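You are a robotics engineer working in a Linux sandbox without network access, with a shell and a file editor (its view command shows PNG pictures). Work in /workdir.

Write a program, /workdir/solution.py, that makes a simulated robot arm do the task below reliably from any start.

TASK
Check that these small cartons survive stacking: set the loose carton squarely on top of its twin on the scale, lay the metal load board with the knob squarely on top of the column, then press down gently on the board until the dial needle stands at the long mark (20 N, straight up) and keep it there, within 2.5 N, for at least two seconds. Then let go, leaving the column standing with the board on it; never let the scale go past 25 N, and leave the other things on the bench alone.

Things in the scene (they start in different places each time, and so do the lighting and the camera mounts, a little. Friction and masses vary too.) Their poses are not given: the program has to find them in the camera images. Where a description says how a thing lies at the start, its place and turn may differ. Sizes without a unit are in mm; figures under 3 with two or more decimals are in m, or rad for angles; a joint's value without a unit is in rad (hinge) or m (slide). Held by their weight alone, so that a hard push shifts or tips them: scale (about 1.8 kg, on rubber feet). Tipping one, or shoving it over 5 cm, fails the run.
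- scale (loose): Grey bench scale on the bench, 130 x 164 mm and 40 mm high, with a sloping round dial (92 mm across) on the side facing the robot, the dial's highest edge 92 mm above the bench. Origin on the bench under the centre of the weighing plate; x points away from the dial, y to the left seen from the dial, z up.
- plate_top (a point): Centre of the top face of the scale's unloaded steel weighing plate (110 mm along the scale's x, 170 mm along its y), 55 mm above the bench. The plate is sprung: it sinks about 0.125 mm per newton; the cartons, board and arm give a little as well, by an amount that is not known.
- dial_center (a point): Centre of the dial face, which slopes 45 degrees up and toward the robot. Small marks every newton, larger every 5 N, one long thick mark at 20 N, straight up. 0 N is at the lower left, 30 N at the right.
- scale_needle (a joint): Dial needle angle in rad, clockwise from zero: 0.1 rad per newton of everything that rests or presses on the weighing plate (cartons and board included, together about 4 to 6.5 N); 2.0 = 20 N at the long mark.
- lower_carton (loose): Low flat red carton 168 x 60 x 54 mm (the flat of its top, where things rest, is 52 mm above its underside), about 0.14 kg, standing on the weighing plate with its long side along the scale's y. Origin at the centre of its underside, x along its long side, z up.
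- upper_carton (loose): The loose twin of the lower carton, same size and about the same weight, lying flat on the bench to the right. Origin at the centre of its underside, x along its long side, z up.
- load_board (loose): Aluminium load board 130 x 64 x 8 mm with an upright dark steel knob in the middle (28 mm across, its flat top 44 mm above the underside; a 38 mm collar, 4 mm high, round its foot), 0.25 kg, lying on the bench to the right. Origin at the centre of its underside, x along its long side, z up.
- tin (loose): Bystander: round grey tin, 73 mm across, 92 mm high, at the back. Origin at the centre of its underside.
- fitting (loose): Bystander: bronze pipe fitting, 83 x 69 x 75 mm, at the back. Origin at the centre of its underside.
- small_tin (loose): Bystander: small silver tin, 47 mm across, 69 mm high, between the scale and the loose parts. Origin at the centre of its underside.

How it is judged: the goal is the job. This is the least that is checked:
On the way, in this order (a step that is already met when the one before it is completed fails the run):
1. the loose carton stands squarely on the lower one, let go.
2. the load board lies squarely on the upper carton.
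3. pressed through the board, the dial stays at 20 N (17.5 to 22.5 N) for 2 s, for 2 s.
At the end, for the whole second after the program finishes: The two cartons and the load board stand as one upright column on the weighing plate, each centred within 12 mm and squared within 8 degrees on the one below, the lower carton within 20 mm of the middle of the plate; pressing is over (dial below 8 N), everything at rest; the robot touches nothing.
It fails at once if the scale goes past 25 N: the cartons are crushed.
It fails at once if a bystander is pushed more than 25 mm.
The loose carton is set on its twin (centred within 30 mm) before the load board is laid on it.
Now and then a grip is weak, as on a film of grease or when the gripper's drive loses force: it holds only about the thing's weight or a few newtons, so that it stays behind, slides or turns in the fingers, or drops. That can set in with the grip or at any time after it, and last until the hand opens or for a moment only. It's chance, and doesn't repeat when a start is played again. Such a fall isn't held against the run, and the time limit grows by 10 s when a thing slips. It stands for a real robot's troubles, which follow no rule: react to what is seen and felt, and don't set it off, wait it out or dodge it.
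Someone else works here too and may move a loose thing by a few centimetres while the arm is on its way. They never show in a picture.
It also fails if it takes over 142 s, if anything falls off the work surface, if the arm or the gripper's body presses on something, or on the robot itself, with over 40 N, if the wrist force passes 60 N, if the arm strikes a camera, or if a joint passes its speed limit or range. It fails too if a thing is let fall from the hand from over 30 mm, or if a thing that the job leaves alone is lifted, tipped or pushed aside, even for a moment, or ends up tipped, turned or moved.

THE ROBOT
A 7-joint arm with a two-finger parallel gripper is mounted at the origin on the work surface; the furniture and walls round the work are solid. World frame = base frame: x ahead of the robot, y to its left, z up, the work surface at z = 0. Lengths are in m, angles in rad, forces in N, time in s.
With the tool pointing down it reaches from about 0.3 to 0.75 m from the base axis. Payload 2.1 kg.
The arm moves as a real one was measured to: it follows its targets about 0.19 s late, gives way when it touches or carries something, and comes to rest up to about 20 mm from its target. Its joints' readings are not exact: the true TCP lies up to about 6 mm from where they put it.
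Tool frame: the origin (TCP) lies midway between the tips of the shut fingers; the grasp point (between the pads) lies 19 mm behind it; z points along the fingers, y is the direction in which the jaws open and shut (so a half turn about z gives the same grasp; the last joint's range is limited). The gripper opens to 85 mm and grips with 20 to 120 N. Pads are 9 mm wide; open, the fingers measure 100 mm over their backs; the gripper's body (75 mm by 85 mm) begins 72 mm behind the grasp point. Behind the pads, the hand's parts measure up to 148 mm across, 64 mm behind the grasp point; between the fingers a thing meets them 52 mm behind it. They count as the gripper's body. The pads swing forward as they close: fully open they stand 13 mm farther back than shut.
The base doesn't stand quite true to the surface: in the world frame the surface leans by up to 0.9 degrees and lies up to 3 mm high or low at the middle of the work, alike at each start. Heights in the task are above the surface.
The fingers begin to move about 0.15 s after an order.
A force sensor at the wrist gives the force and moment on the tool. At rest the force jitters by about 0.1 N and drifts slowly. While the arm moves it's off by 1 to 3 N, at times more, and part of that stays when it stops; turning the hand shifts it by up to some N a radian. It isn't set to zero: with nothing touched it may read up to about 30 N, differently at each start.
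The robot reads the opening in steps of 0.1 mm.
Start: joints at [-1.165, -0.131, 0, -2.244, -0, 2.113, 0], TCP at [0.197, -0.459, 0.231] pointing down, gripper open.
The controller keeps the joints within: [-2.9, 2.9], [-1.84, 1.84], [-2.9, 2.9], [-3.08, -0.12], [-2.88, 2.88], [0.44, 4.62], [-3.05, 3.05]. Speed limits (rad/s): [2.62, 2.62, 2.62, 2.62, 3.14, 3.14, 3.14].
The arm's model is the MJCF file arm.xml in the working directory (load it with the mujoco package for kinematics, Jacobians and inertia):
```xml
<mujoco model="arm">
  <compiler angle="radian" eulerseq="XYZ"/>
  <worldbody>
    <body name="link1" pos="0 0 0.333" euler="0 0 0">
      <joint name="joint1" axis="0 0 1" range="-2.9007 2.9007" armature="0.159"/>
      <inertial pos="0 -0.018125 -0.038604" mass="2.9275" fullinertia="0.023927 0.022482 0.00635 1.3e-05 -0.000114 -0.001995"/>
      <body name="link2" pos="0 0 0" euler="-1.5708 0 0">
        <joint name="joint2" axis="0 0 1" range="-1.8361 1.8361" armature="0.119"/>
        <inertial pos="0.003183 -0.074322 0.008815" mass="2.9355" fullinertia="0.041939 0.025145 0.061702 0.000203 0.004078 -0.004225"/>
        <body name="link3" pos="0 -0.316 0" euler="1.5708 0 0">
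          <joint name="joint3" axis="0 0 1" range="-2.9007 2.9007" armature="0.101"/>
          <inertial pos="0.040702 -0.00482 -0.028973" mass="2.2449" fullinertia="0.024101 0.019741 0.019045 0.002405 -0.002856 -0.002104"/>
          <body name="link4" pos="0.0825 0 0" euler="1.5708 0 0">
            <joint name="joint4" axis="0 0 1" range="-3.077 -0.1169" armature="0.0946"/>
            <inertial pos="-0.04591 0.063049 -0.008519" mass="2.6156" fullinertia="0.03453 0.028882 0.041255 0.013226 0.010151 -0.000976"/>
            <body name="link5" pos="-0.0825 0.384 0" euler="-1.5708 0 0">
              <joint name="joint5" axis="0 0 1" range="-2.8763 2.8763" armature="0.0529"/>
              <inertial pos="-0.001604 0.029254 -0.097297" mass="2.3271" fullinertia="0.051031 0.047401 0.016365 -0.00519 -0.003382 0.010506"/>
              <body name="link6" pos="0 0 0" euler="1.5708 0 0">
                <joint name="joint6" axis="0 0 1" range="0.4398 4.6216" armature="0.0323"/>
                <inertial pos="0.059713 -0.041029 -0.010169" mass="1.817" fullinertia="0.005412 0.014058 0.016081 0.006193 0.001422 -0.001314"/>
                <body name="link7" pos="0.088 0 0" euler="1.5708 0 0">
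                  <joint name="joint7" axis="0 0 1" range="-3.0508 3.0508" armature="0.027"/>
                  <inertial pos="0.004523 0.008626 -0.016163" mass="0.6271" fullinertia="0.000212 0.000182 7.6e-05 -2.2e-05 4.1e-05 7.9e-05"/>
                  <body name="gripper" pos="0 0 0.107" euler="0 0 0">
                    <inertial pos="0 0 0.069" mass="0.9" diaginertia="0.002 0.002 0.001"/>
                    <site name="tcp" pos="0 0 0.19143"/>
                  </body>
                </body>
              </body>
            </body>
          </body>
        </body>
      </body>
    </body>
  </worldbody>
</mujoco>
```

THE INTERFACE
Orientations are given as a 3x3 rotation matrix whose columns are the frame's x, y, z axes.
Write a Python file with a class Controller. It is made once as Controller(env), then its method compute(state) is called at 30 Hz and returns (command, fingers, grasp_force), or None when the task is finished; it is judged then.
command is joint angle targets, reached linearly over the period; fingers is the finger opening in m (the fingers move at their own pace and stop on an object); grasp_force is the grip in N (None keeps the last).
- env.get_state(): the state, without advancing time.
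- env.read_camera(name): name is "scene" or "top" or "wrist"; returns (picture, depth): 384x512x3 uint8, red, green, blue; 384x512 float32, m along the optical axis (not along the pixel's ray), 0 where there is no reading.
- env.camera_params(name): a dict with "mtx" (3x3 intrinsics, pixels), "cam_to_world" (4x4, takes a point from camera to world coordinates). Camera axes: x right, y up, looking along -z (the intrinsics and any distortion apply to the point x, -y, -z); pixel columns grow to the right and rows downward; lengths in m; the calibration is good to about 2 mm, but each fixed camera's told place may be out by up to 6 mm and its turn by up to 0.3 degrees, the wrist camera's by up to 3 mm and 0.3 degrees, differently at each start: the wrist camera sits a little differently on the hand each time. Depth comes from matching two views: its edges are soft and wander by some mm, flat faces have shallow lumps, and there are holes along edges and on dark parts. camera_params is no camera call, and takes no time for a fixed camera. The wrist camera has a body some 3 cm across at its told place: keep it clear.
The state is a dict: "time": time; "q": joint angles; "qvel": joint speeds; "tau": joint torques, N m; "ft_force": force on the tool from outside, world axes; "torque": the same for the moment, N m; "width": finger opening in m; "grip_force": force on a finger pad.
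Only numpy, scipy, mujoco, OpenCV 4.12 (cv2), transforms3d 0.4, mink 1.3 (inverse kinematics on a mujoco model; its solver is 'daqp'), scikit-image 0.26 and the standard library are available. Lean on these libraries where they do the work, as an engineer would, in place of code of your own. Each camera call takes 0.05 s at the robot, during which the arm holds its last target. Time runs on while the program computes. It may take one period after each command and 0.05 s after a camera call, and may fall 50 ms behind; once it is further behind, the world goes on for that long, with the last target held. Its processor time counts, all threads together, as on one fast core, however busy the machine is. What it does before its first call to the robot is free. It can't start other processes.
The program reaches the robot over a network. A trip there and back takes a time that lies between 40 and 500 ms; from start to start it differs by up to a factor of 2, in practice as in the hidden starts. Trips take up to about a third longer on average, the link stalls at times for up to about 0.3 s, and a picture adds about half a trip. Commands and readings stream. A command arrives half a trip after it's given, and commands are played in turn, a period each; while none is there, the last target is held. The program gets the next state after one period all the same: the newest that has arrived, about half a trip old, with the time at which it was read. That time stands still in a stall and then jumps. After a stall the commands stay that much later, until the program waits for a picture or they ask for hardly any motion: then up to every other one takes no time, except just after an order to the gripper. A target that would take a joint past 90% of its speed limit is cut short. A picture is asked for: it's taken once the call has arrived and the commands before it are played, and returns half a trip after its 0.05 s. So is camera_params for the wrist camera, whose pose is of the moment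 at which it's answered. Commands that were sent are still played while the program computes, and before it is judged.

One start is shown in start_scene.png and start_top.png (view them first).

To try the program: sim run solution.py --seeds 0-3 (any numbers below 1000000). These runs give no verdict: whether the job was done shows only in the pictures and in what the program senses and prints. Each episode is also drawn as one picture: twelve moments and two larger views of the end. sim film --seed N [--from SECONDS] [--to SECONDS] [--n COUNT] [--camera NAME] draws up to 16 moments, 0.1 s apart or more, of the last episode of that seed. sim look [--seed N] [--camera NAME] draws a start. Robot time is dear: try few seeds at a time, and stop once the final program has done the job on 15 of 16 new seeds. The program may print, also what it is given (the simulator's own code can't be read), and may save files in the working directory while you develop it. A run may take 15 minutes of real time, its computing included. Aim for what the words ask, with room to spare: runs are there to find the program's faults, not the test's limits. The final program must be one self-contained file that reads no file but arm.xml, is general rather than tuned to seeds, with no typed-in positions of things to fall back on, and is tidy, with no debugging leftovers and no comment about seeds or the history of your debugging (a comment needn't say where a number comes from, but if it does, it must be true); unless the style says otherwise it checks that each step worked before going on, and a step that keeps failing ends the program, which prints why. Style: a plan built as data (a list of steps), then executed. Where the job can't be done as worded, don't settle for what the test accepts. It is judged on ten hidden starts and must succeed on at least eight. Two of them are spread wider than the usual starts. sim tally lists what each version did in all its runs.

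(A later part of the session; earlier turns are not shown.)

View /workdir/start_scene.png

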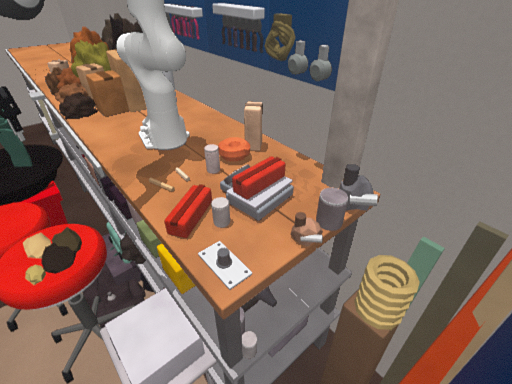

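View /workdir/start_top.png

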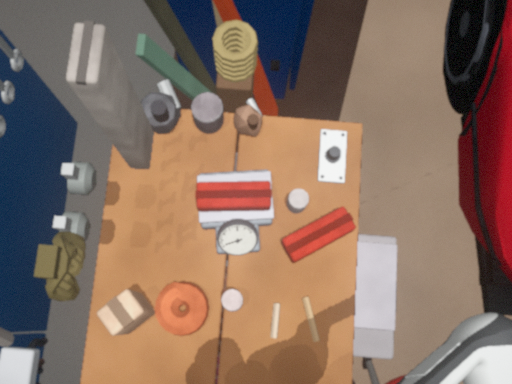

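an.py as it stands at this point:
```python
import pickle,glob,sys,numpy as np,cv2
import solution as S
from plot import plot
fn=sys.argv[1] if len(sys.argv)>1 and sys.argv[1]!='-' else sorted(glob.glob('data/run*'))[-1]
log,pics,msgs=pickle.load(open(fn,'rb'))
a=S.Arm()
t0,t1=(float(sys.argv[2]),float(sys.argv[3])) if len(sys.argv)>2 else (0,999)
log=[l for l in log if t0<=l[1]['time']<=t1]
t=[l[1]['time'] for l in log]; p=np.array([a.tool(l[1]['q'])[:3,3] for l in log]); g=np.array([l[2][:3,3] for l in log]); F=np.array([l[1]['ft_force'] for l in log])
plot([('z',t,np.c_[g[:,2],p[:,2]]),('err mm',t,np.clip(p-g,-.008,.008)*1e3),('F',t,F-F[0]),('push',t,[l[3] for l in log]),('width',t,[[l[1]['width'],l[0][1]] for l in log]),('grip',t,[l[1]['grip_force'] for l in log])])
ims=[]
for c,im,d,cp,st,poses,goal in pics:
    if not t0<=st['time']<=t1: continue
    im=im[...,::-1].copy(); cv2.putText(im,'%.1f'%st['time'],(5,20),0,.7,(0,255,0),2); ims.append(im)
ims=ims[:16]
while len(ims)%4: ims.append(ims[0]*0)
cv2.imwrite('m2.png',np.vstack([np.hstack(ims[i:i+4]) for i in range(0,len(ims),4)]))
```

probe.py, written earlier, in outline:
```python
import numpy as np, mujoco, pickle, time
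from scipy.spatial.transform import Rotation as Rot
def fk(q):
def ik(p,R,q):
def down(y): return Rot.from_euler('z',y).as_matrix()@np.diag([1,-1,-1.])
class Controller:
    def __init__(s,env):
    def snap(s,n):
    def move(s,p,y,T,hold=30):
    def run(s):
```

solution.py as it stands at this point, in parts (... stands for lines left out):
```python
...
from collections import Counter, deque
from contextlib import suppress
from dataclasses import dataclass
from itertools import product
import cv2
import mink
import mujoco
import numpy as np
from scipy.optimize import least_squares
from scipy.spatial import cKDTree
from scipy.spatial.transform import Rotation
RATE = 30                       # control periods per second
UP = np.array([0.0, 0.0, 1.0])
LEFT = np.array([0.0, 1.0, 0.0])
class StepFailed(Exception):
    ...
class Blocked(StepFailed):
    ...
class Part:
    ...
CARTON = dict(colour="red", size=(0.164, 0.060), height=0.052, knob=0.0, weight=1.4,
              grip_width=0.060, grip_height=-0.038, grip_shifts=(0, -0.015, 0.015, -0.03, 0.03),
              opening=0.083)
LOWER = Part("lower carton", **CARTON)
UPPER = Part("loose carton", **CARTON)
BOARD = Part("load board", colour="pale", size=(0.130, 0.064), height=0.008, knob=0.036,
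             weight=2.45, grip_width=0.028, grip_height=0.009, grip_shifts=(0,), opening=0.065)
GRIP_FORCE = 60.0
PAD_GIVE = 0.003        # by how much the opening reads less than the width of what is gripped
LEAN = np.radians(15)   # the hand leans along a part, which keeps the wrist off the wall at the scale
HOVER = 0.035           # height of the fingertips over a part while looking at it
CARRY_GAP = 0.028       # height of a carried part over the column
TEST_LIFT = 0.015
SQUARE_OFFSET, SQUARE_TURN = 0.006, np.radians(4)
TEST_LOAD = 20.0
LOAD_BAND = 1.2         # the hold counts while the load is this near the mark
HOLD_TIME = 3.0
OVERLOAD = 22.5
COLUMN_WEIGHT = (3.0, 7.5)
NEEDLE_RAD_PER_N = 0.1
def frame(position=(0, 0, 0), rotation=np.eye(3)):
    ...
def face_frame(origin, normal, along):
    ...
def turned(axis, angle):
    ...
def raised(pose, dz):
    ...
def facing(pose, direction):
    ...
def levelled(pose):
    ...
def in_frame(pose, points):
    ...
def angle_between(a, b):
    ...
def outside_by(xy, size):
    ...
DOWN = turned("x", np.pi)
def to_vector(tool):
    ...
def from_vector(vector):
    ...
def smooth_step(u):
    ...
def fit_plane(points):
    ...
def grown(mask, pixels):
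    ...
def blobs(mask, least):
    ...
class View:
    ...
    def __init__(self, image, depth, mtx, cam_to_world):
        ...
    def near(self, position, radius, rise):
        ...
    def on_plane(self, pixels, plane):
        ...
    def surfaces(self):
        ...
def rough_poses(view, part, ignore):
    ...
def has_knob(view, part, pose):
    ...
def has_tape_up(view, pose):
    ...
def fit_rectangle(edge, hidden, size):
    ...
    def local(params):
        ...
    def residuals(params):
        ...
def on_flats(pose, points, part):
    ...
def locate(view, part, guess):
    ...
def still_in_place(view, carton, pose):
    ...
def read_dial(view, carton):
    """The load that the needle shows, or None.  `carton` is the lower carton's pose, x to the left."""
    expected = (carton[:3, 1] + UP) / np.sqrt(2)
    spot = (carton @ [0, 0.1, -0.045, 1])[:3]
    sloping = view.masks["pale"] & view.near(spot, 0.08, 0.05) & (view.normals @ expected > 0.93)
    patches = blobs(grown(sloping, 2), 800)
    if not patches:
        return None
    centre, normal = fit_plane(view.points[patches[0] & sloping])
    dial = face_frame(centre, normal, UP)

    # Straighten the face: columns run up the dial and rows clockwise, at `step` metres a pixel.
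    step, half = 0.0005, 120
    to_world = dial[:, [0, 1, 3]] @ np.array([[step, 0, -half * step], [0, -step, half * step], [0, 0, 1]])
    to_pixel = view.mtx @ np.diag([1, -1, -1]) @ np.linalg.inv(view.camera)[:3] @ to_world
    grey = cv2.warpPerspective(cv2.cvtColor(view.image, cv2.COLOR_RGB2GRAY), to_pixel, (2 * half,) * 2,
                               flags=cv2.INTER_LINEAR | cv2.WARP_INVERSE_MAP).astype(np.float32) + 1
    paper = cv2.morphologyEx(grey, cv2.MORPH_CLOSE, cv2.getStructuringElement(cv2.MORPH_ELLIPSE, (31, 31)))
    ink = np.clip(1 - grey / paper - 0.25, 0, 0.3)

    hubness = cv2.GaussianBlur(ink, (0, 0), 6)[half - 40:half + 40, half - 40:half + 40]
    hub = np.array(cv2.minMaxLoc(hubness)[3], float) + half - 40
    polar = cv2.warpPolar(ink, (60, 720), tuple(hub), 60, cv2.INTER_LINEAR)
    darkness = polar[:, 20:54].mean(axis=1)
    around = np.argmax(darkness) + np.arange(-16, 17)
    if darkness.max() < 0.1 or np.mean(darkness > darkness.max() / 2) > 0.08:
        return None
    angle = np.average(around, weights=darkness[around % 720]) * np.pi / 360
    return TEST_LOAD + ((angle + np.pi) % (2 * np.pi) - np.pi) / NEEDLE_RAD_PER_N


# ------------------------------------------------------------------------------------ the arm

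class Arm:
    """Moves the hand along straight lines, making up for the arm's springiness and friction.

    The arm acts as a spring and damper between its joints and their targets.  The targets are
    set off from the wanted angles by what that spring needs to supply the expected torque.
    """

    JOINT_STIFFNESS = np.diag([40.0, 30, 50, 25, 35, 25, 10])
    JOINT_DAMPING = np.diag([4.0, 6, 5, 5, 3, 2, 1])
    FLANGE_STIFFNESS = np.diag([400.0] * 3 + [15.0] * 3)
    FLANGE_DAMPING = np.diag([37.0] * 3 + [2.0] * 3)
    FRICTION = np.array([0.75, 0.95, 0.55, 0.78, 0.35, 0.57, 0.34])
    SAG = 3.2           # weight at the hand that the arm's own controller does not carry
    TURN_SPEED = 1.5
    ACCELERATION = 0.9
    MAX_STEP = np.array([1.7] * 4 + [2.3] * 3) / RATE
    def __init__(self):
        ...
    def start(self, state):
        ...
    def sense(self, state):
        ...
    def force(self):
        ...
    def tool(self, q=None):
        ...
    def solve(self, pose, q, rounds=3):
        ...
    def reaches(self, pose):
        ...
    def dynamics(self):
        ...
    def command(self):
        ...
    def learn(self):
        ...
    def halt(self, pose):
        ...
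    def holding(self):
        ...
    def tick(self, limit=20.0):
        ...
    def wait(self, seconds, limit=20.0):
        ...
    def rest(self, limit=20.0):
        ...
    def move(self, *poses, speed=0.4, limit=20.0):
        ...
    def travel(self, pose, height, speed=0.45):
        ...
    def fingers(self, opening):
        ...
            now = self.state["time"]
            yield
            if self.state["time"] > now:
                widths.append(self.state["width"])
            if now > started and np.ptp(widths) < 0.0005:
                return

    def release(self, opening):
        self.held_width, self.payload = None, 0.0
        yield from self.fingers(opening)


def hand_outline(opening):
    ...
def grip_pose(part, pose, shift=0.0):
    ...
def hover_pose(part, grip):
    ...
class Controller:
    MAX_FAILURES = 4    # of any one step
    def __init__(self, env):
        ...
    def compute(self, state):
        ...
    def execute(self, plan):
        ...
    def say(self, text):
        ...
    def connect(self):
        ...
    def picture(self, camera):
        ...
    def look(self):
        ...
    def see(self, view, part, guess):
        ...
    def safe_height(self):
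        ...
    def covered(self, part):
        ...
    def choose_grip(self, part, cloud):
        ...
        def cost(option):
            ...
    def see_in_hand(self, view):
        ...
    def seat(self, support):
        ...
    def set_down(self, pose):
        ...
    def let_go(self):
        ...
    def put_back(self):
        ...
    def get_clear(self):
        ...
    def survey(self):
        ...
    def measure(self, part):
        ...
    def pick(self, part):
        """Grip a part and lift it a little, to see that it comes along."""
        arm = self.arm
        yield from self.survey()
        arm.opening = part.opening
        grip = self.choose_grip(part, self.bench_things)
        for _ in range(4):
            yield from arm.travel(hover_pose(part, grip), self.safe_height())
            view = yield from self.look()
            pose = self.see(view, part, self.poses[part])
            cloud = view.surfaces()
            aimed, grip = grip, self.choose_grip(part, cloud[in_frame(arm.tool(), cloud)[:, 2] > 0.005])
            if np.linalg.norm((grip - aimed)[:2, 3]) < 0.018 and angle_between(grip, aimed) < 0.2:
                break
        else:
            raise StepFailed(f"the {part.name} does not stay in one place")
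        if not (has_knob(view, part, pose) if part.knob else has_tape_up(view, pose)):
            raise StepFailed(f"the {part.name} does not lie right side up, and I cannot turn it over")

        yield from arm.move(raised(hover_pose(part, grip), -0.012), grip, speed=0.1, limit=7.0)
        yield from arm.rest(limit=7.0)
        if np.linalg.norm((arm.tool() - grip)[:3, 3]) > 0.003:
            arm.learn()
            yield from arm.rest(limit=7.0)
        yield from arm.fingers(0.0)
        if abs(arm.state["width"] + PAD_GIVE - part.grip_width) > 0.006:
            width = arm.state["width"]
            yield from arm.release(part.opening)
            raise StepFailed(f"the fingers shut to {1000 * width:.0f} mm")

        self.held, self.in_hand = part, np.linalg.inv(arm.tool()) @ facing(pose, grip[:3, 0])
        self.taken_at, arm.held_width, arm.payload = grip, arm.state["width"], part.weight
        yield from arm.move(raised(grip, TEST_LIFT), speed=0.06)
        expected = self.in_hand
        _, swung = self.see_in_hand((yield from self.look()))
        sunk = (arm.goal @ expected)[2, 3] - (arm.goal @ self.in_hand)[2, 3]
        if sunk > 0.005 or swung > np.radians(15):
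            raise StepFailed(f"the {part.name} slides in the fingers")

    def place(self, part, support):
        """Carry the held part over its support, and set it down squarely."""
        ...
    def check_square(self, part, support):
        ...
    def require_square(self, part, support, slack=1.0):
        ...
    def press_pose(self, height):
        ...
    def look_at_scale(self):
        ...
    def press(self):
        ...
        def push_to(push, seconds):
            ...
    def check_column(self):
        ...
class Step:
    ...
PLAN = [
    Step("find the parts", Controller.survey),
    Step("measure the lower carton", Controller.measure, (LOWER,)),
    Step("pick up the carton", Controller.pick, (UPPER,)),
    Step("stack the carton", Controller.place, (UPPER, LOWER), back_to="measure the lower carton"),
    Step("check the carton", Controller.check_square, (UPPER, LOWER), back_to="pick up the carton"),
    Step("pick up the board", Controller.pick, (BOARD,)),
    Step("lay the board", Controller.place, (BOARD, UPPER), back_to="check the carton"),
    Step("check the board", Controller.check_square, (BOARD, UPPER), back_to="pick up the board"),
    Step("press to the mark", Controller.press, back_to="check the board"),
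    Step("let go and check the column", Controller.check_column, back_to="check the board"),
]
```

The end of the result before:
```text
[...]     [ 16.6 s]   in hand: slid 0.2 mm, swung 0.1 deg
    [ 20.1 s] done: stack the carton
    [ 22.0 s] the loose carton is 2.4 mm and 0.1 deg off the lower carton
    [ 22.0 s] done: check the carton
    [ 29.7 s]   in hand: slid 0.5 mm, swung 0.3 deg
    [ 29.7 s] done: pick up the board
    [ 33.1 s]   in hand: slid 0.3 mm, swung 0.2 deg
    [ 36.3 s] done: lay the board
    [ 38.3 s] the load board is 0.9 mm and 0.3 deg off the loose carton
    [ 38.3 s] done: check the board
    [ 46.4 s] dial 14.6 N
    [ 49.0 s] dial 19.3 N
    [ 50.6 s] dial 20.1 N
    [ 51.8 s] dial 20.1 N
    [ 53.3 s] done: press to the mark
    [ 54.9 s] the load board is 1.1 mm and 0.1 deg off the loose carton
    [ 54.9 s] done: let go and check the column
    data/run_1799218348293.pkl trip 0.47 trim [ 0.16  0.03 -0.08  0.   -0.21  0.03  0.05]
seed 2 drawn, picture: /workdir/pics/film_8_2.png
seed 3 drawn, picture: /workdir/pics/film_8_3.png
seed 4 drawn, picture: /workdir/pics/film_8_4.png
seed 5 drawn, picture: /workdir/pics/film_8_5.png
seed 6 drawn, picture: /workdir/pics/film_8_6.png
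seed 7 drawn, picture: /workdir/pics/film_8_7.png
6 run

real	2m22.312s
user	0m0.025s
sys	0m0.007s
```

```bash
cd /workdir; python an.py data/run_1799218347850.pkl 5 27; cat > v7.py <<'EOF'
import pickle,glob,numpy as np,mujoco
from probe import M,D
np.set_printoptions(precision=2,suppress=True,linewidth=160)
for fn in sorted(glob.glob('data/run*')):
    log,pics,msgs=pickle.load(open(fn,'rb')); log=[l for l in log if l[1]['width']>.062]
    t,q,qv,tau=[np.array([l[1][k] for l in log]) for k in('time','q','qvel','tau')]
    _,u=np.unique(t,return_index=True); t,q,qv,tau=t[u],q[u],qv[u],tau[u]
    qa=np.gradient(qv,t,axis=0); ID=[]
    for a,b,c in zip(q,qv,qa):
        D.qpos[:]=a;D.qvel[:]=b;D.qacc[:]=c;mujoco.mj_inverse(M,D);ID.append(D.qfrc_inverse.copy())
    r=tau-np.array(ID); f=[];c=[]
    for j in range(7):
        p=np.median(r[(qv[:,j]>.012),j]);n=np.median(r[qv[:,j]<-.012,j]); f.append((p-n)/2);c.append((p+n)/2)
    print(np.array(f),np.array(c))
EOF
python v7.py 2>/dev/null
```

View /workdir/m.png

View /workdir/m2.png

```text
[0.82 1.03 0.8  0.88 0.79 0.64 0.38] [ 0.12 -1.81  0.02  1.44  0.16  0.32 -0.  ]
[0.86 1.22  nan 0.84 0.8  0.66 0.38] [ 0.12 -1.95   nan  1.46  0.15  0.31 -0.  ]
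[0.84 0.99  nan 0.88 0.81 0.65 0.38] [ 0.04 -1.84   nan  1.44  0.16  0.35  0.  ]
[0.86 1.05  nan 0.79 0.8  0.66 0.39] [ 0.03 -1.78   nan  1.46  0.18  0.25  0.01]
[0.89 1.03  nan 0.8  0.84 0.67 0.38] [ 0.16 -1.87   nan  1.5   0.13  0.31  0.  ]
[0.86 1.05  nan 0.8  0.81 0.66 0.39] [ 0.05 -1.93   nan  1.47  0.15  0.29  0.  ]
[0.85 1.02 0.76 0.87 0.8  0.64 0.39] [ 0.08 -1.81 -0.03  1.47  0.17  0.32  0.  ]
```

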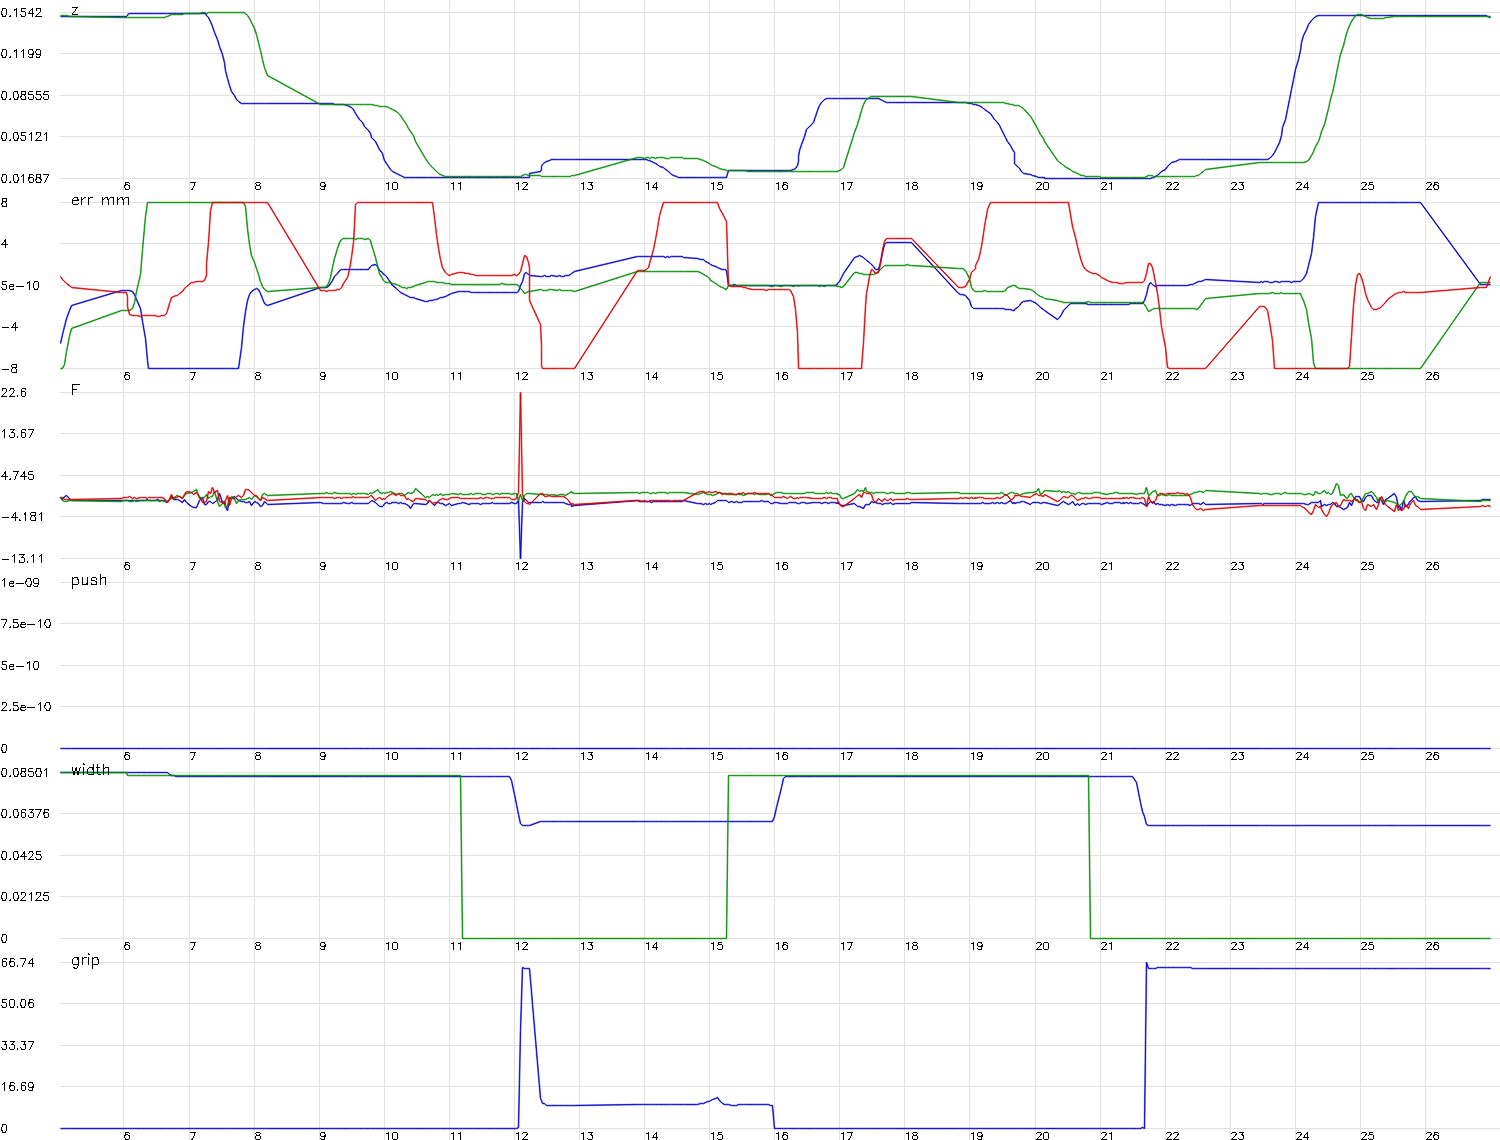

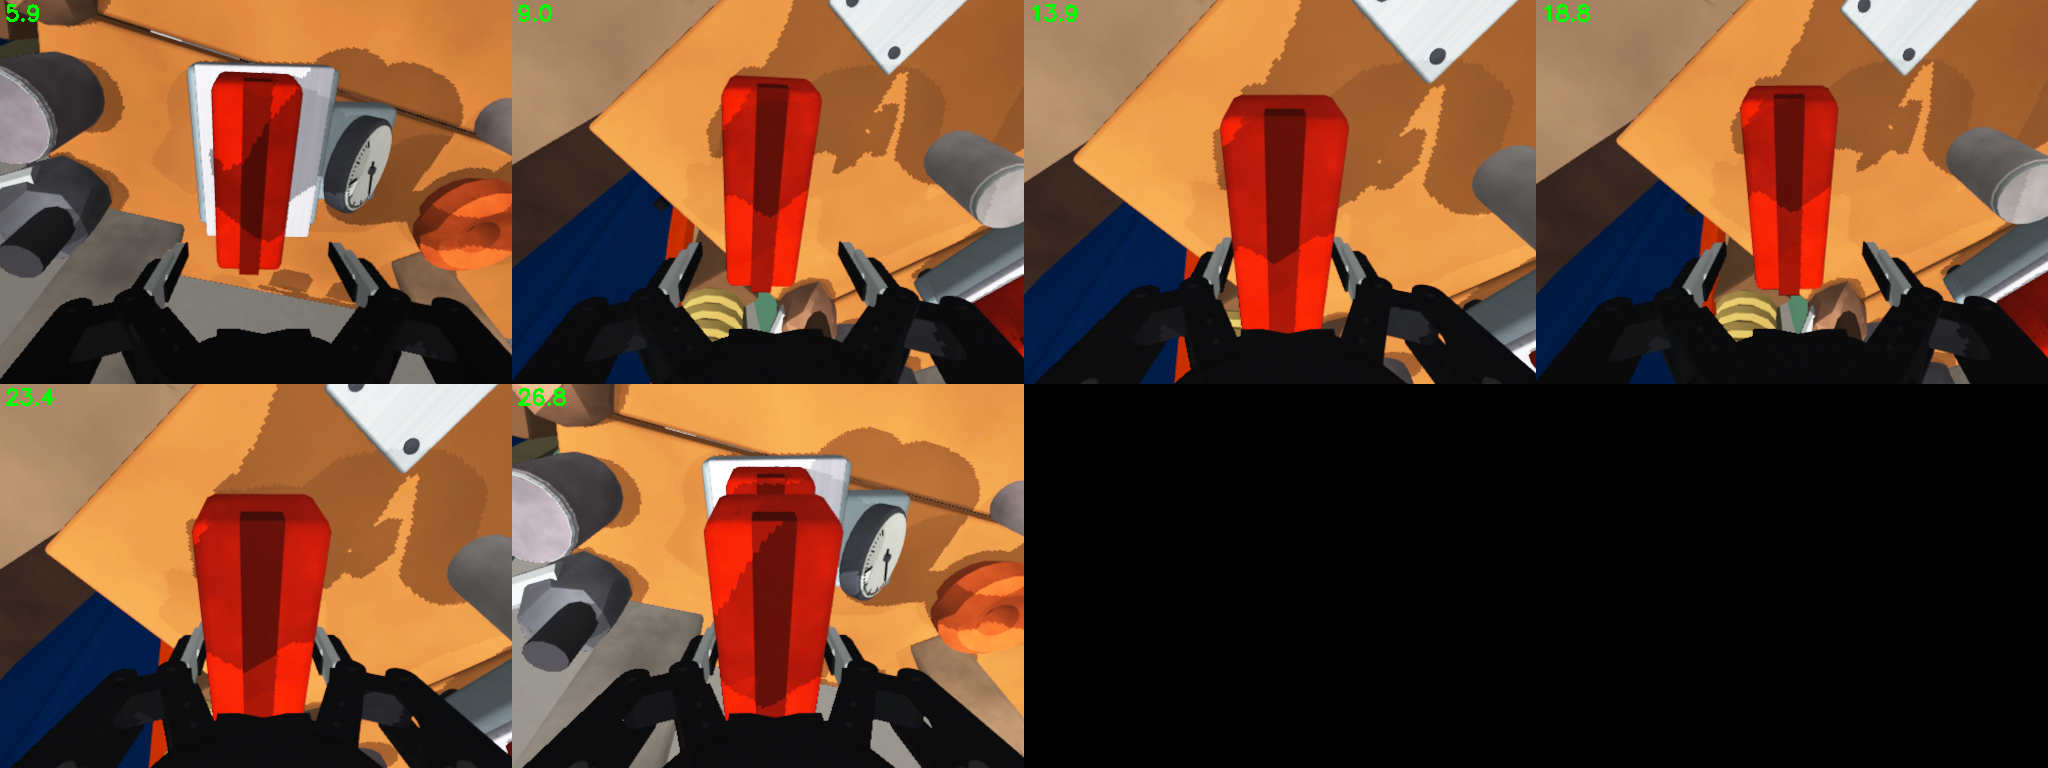

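```bash
cd /workdir; python - <<'EOF'
s=open('solution.py').read()
def rep(a,b):
    global s
    assert s.count(a)==1,(s.count(a),a); s=s.replace(a,b)
rep("[0.75, 0.95, 0.55, 0.78, 0.35, 0.57, 0.34]","[0.8, 0.96, 0.7, 0.78, 0.74, 0.6, 0.35]")
rep('''    def release(self, opening):''','''    def grip(self, width):
        """Shut the fingers on a thing, slowly at last: they push it down as they swing in."""
        for self.opening in np.r_[[width + 0.006] * 6, np.linspace(width + 0.006, width - 0.008, 14)]:
            yield
        yield from self.fingers(0.0)

    def release(self, opening):''')
rep("yield from arm.fingers(0.0)","yield from arm.grip(part.grip_width)")
rep('''            raise StepFailed(f"the {part.name} slides in the fingers")
''','''            raise StepFailed(f"the {part.name} slides in the fingers")
        if arm.state["grip_force"] < GRIP_FORCE / 2:
            raise StepFailed(f"the grip on the {part.name} is weak")
''')
open('solution.py','w').write(s)
EOF
cat > v8.py <<'EOF'
import pickle,glob,numpy as np,cv2,solution as S
np.set_printoptions(precision=1,suppress=True,linewidth=160)
def stats(view,carton,pose):
    local = S.in_frame(pose, view.points[view.masks["red"] & view.near(pose[:3, 3], 0.16, 0.06)])
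    local = local[(local[:, 2] > -0.8 * carton.height) & (local[:, 2] < 0.004)]
    d = S.outside_by(local, carton.size); sd=d[local[:,2]<-.008]
    return '%s n=%d %s in=%.2f'%(S.still_in_place(view,carton,pose),len(sd),np.percentile(sd,[10,50,90])*1e3,np.mean(d<.006))
PL=S.Part('plate','pale',(.17,.11),0,0,0,0,0,(),0)
for fn in sorted(glob.glob('data/run*')):
    log,pics,msgs=pickle.load(open(fn,'rb')); print(fn)
    V=lambda p:S.View(p[1],p[2],p[3]['mtx'],p[3]['cam_to_world'])
    def at(txt): 
        t=[m[0] for m in msgs if txt in m[1]][-1]; return [p for p in pics if p[4]['time']<=t][-1]
    for txt,ps in(('done: stack',[S.LOWER]),('done: lay',[S.UPPER]),('done: check the board',[S.UPPER,S.LOWER]),('done: let go',[S.UPPER,S.LOWER])):
        p=at(txt); print('  ',txt,[stats(V(p),k,p[5][k.name]) for k in ps])
    p=pics[1];v=V(p);lo=pics[2][5]['lower carton']; pl=S.raised(lo,-.052); L=S.in_frame(pl,v.points); m=v.masks['pale']&(np.abs(L[...,2])<.003)&(v.normals[...,2]>.95)&v.near(pl[:3,3],.13,.02)
    print('   plate',cv2.minAreaRect(L[m][:,:2].astype(np.float32)*1000))
    tp=[m for m in msgs if m[1].startswith('dial')][0][0]; i=[k for k,p in enumerate(pics) if p[4]['time']<=tp][-1]
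    f0=[l[1]['ft_force'][2] for l in log if l[1]['time']>=pics[i-1][4]['time']][:4]
    w=S.read_dial(V(pics[i-1]),S.facing(lo,S.LEFT)); print('   weight %.2f'%w,'FT based',np.array([p[4]['ft_force'][2]-np.mean(f0)+w for p in pics[i:-1]]),'dial',np.array([S.read_dial(V(p),S.facing(lo,S.LEFT)) for p in pics[i:]]))
EOF
python v8.py
```

```text
data/run_1799218124316.pkl
   done: stack ['True n=667 [-2.8 -2.4 -1.8] in=1.00']
   done: lay ['True n=639 [-3.  -2.5 -1.9] in=1.00']
   done: check the board ['True n=332 [-2.4 -1.4 -0.1] in=1.00', 'True n=142 [-2.2 -1.2 -0.3] in=1.00']
   done: let go ['True n=846 [-1.7 -0.7  0.8] in=0.99', 'True n=535 [-3.6 -2.7 -1.6] in=0.98']
   plate ((0.26197052001953125, -3.845062255859375), (157.3912353515625, 102.01779174804688), 0.41260263323783875)
   weight 5.25 FT based [13.9 20.  20.  20.  20.1] dial [13.5 19.7 19.7 19.6 19.5  5.3]
data/run_1799218287344.pkl
   done: stack ['True n=664 [-2.2 -1.7 -1.2] in=1.00']
   done: lay ['True n=690 [-2.2 -1.5 -0.5] in=1.00']
   done: check the board ['True n=429 [-1.6 -0.9  0.8] in=0.99', 'True n=177 [-1.5 -0.6  0.4] in=1.00']
   done: let go ['True n=973 [-1.3 -0.4  0.8] in=0.97', 'True n=518 [-2.4 -1.5 -0.2] in=0.99']
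   plate ((0.18599700927734375, -7.661346435546875), (161.5525665283203, 102.69081115722656), 2.1665077209472656)
   weight 5.38 FT based [16.  19.9 19.8 19.9 19.8] dial [15.7 19.6 19.8 19.7 19.8  5.3]
data/run_1799218287723.pkl
   done: stack ['True n=659 [-2.4 -1.8 -1.3] in=1.00']
   done: lay ['True n=658 [-2.7 -1.9 -0.8] in=1.00']
   done: check the board ['True n=380 [-2.  -1.3  0.2] in=0.99', 'True n=205 [-1.4 -0.7 -0.1] in=1.00']
   done: let go ['True n=564 [-2.1 -1.   4.3] in=0.98', 'True n=331 [-2.9 -1.9 -0.8] in=0.99']
   plate ((0.04425811767578125, 1.2315940856933594), (158.09768676757812, 102.21501922607422), 1.7574055194854736)
   weight 5.15 FT based [16.  20.1 20.  20.  20. ] dial [15.7 20.1 19.9 19.9 19.8  5.4]
data/run_1799218287833.pkl
   done: stack ['True n=724 [-2.5 -1.9 -1.1] in=1.00']
   done: lay ['True n=725 [-2.8 -2.3 -1. ] in=1.00']
   done: check the board ['True n=415 [-2.3 -1.4  0.7] in=0.98', 'True n=199 [-1.1 -0.3  0.4] in=1.00']
   done: let go ['True n=812 [-1.8 -0.9  1.5] in=0.98', 'True n=548 [-1.9 -1.2 -0.2] in=0.99']
   plate ((-0.8274612426757812, -6.499176025390625), (157.573974609375, 100.79727172851562), 2.179548501968384)
   weight 5.54 FT based [14.  19.8 19.8 19.8 19.8] dial [13.8 19.5 19.7 19.7 19.6  5.3]
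data/run_1799218287845.pkl
   done: stack ['True n=700 [-2.3 -1.8 -1.3] in=1.00']
   done: lay ['True n=702 [-2.6 -2.  -0.8] in=1.00']
   done: check the board ['True n=406 [-1.8 -1.   0.6] in=0.99', 'True n=206 [-1.1 -0.1  1.2] in=1.00']
   done: let go ['True n=921 [-5.5 -4.4 -1.3] in=0.98', 'True n=558 [-5.6 -4.6 -3.7] in=0.99']
   plate ((-2.72930908203125, 1.5819435119628906), (158.84353637695312, 102.04082489013672), 2.570202589035034)
   weight 5.21 FT based [15.5 19.8 19.8 19.8 19.8] dial [15.3 19.8 19.8 19.7 19.6  5.4]
data/run_1799218347850.pkl
   done: stack ['True n=681 [-2.6 -2.1 -1.2] in=1.00']
   done: lay ['True n=689 [-2.7 -2.2 -1.3] in=1.00']
   done: check the board ['True n=425 [-2.1 -1.2  4.8] in=0.98', 'True n=179 [-1.2  0.1  1.2] in=0.97']
   done: let go ['True n=822 [-3.1 -2.   5.5] in=0.96', 'True n=488 [-3.8 -2.5 -1.4] in=0.98']
   plate ((-1.1975326538085938, 7.589374542236328), (159.8859100341797, 101.28246307373047), 1.0705028772354126)
   weight 5.07 FT based [13.4 19.4 19.4 19.3 19.3] dial [13.5 19.7 19.5 19.6 19.5  5. ]
data/run_1799218348293.pkl
   done: stack ['True n=688 [-2.9 -2.1 -1.4] in=1.00']
   done: lay ['True n=651 [-3.  -2.2 -1.3] in=1.00']
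   done: check the board ['True n=405 [-2.  -1.2  4.9] in=0.98', 'True n=162 [-1.6 -0.6  0.2] in=1.00']
   done: let go ['True n=854 [-2.1 -1.   0.2] in=0.99', 'True n=533 [-2.9 -2.2 -1.3] in=1.00']
   plate ((-3.7993698120117188, -3.0646209716796875), (102.2063217163086, 157.8754425048828), 88.57859802246094)
   weight 5.54 FT based [14.3 19.2 20.  20. ] dial [14.5 19.4 20.1 20.1  5.7]
```

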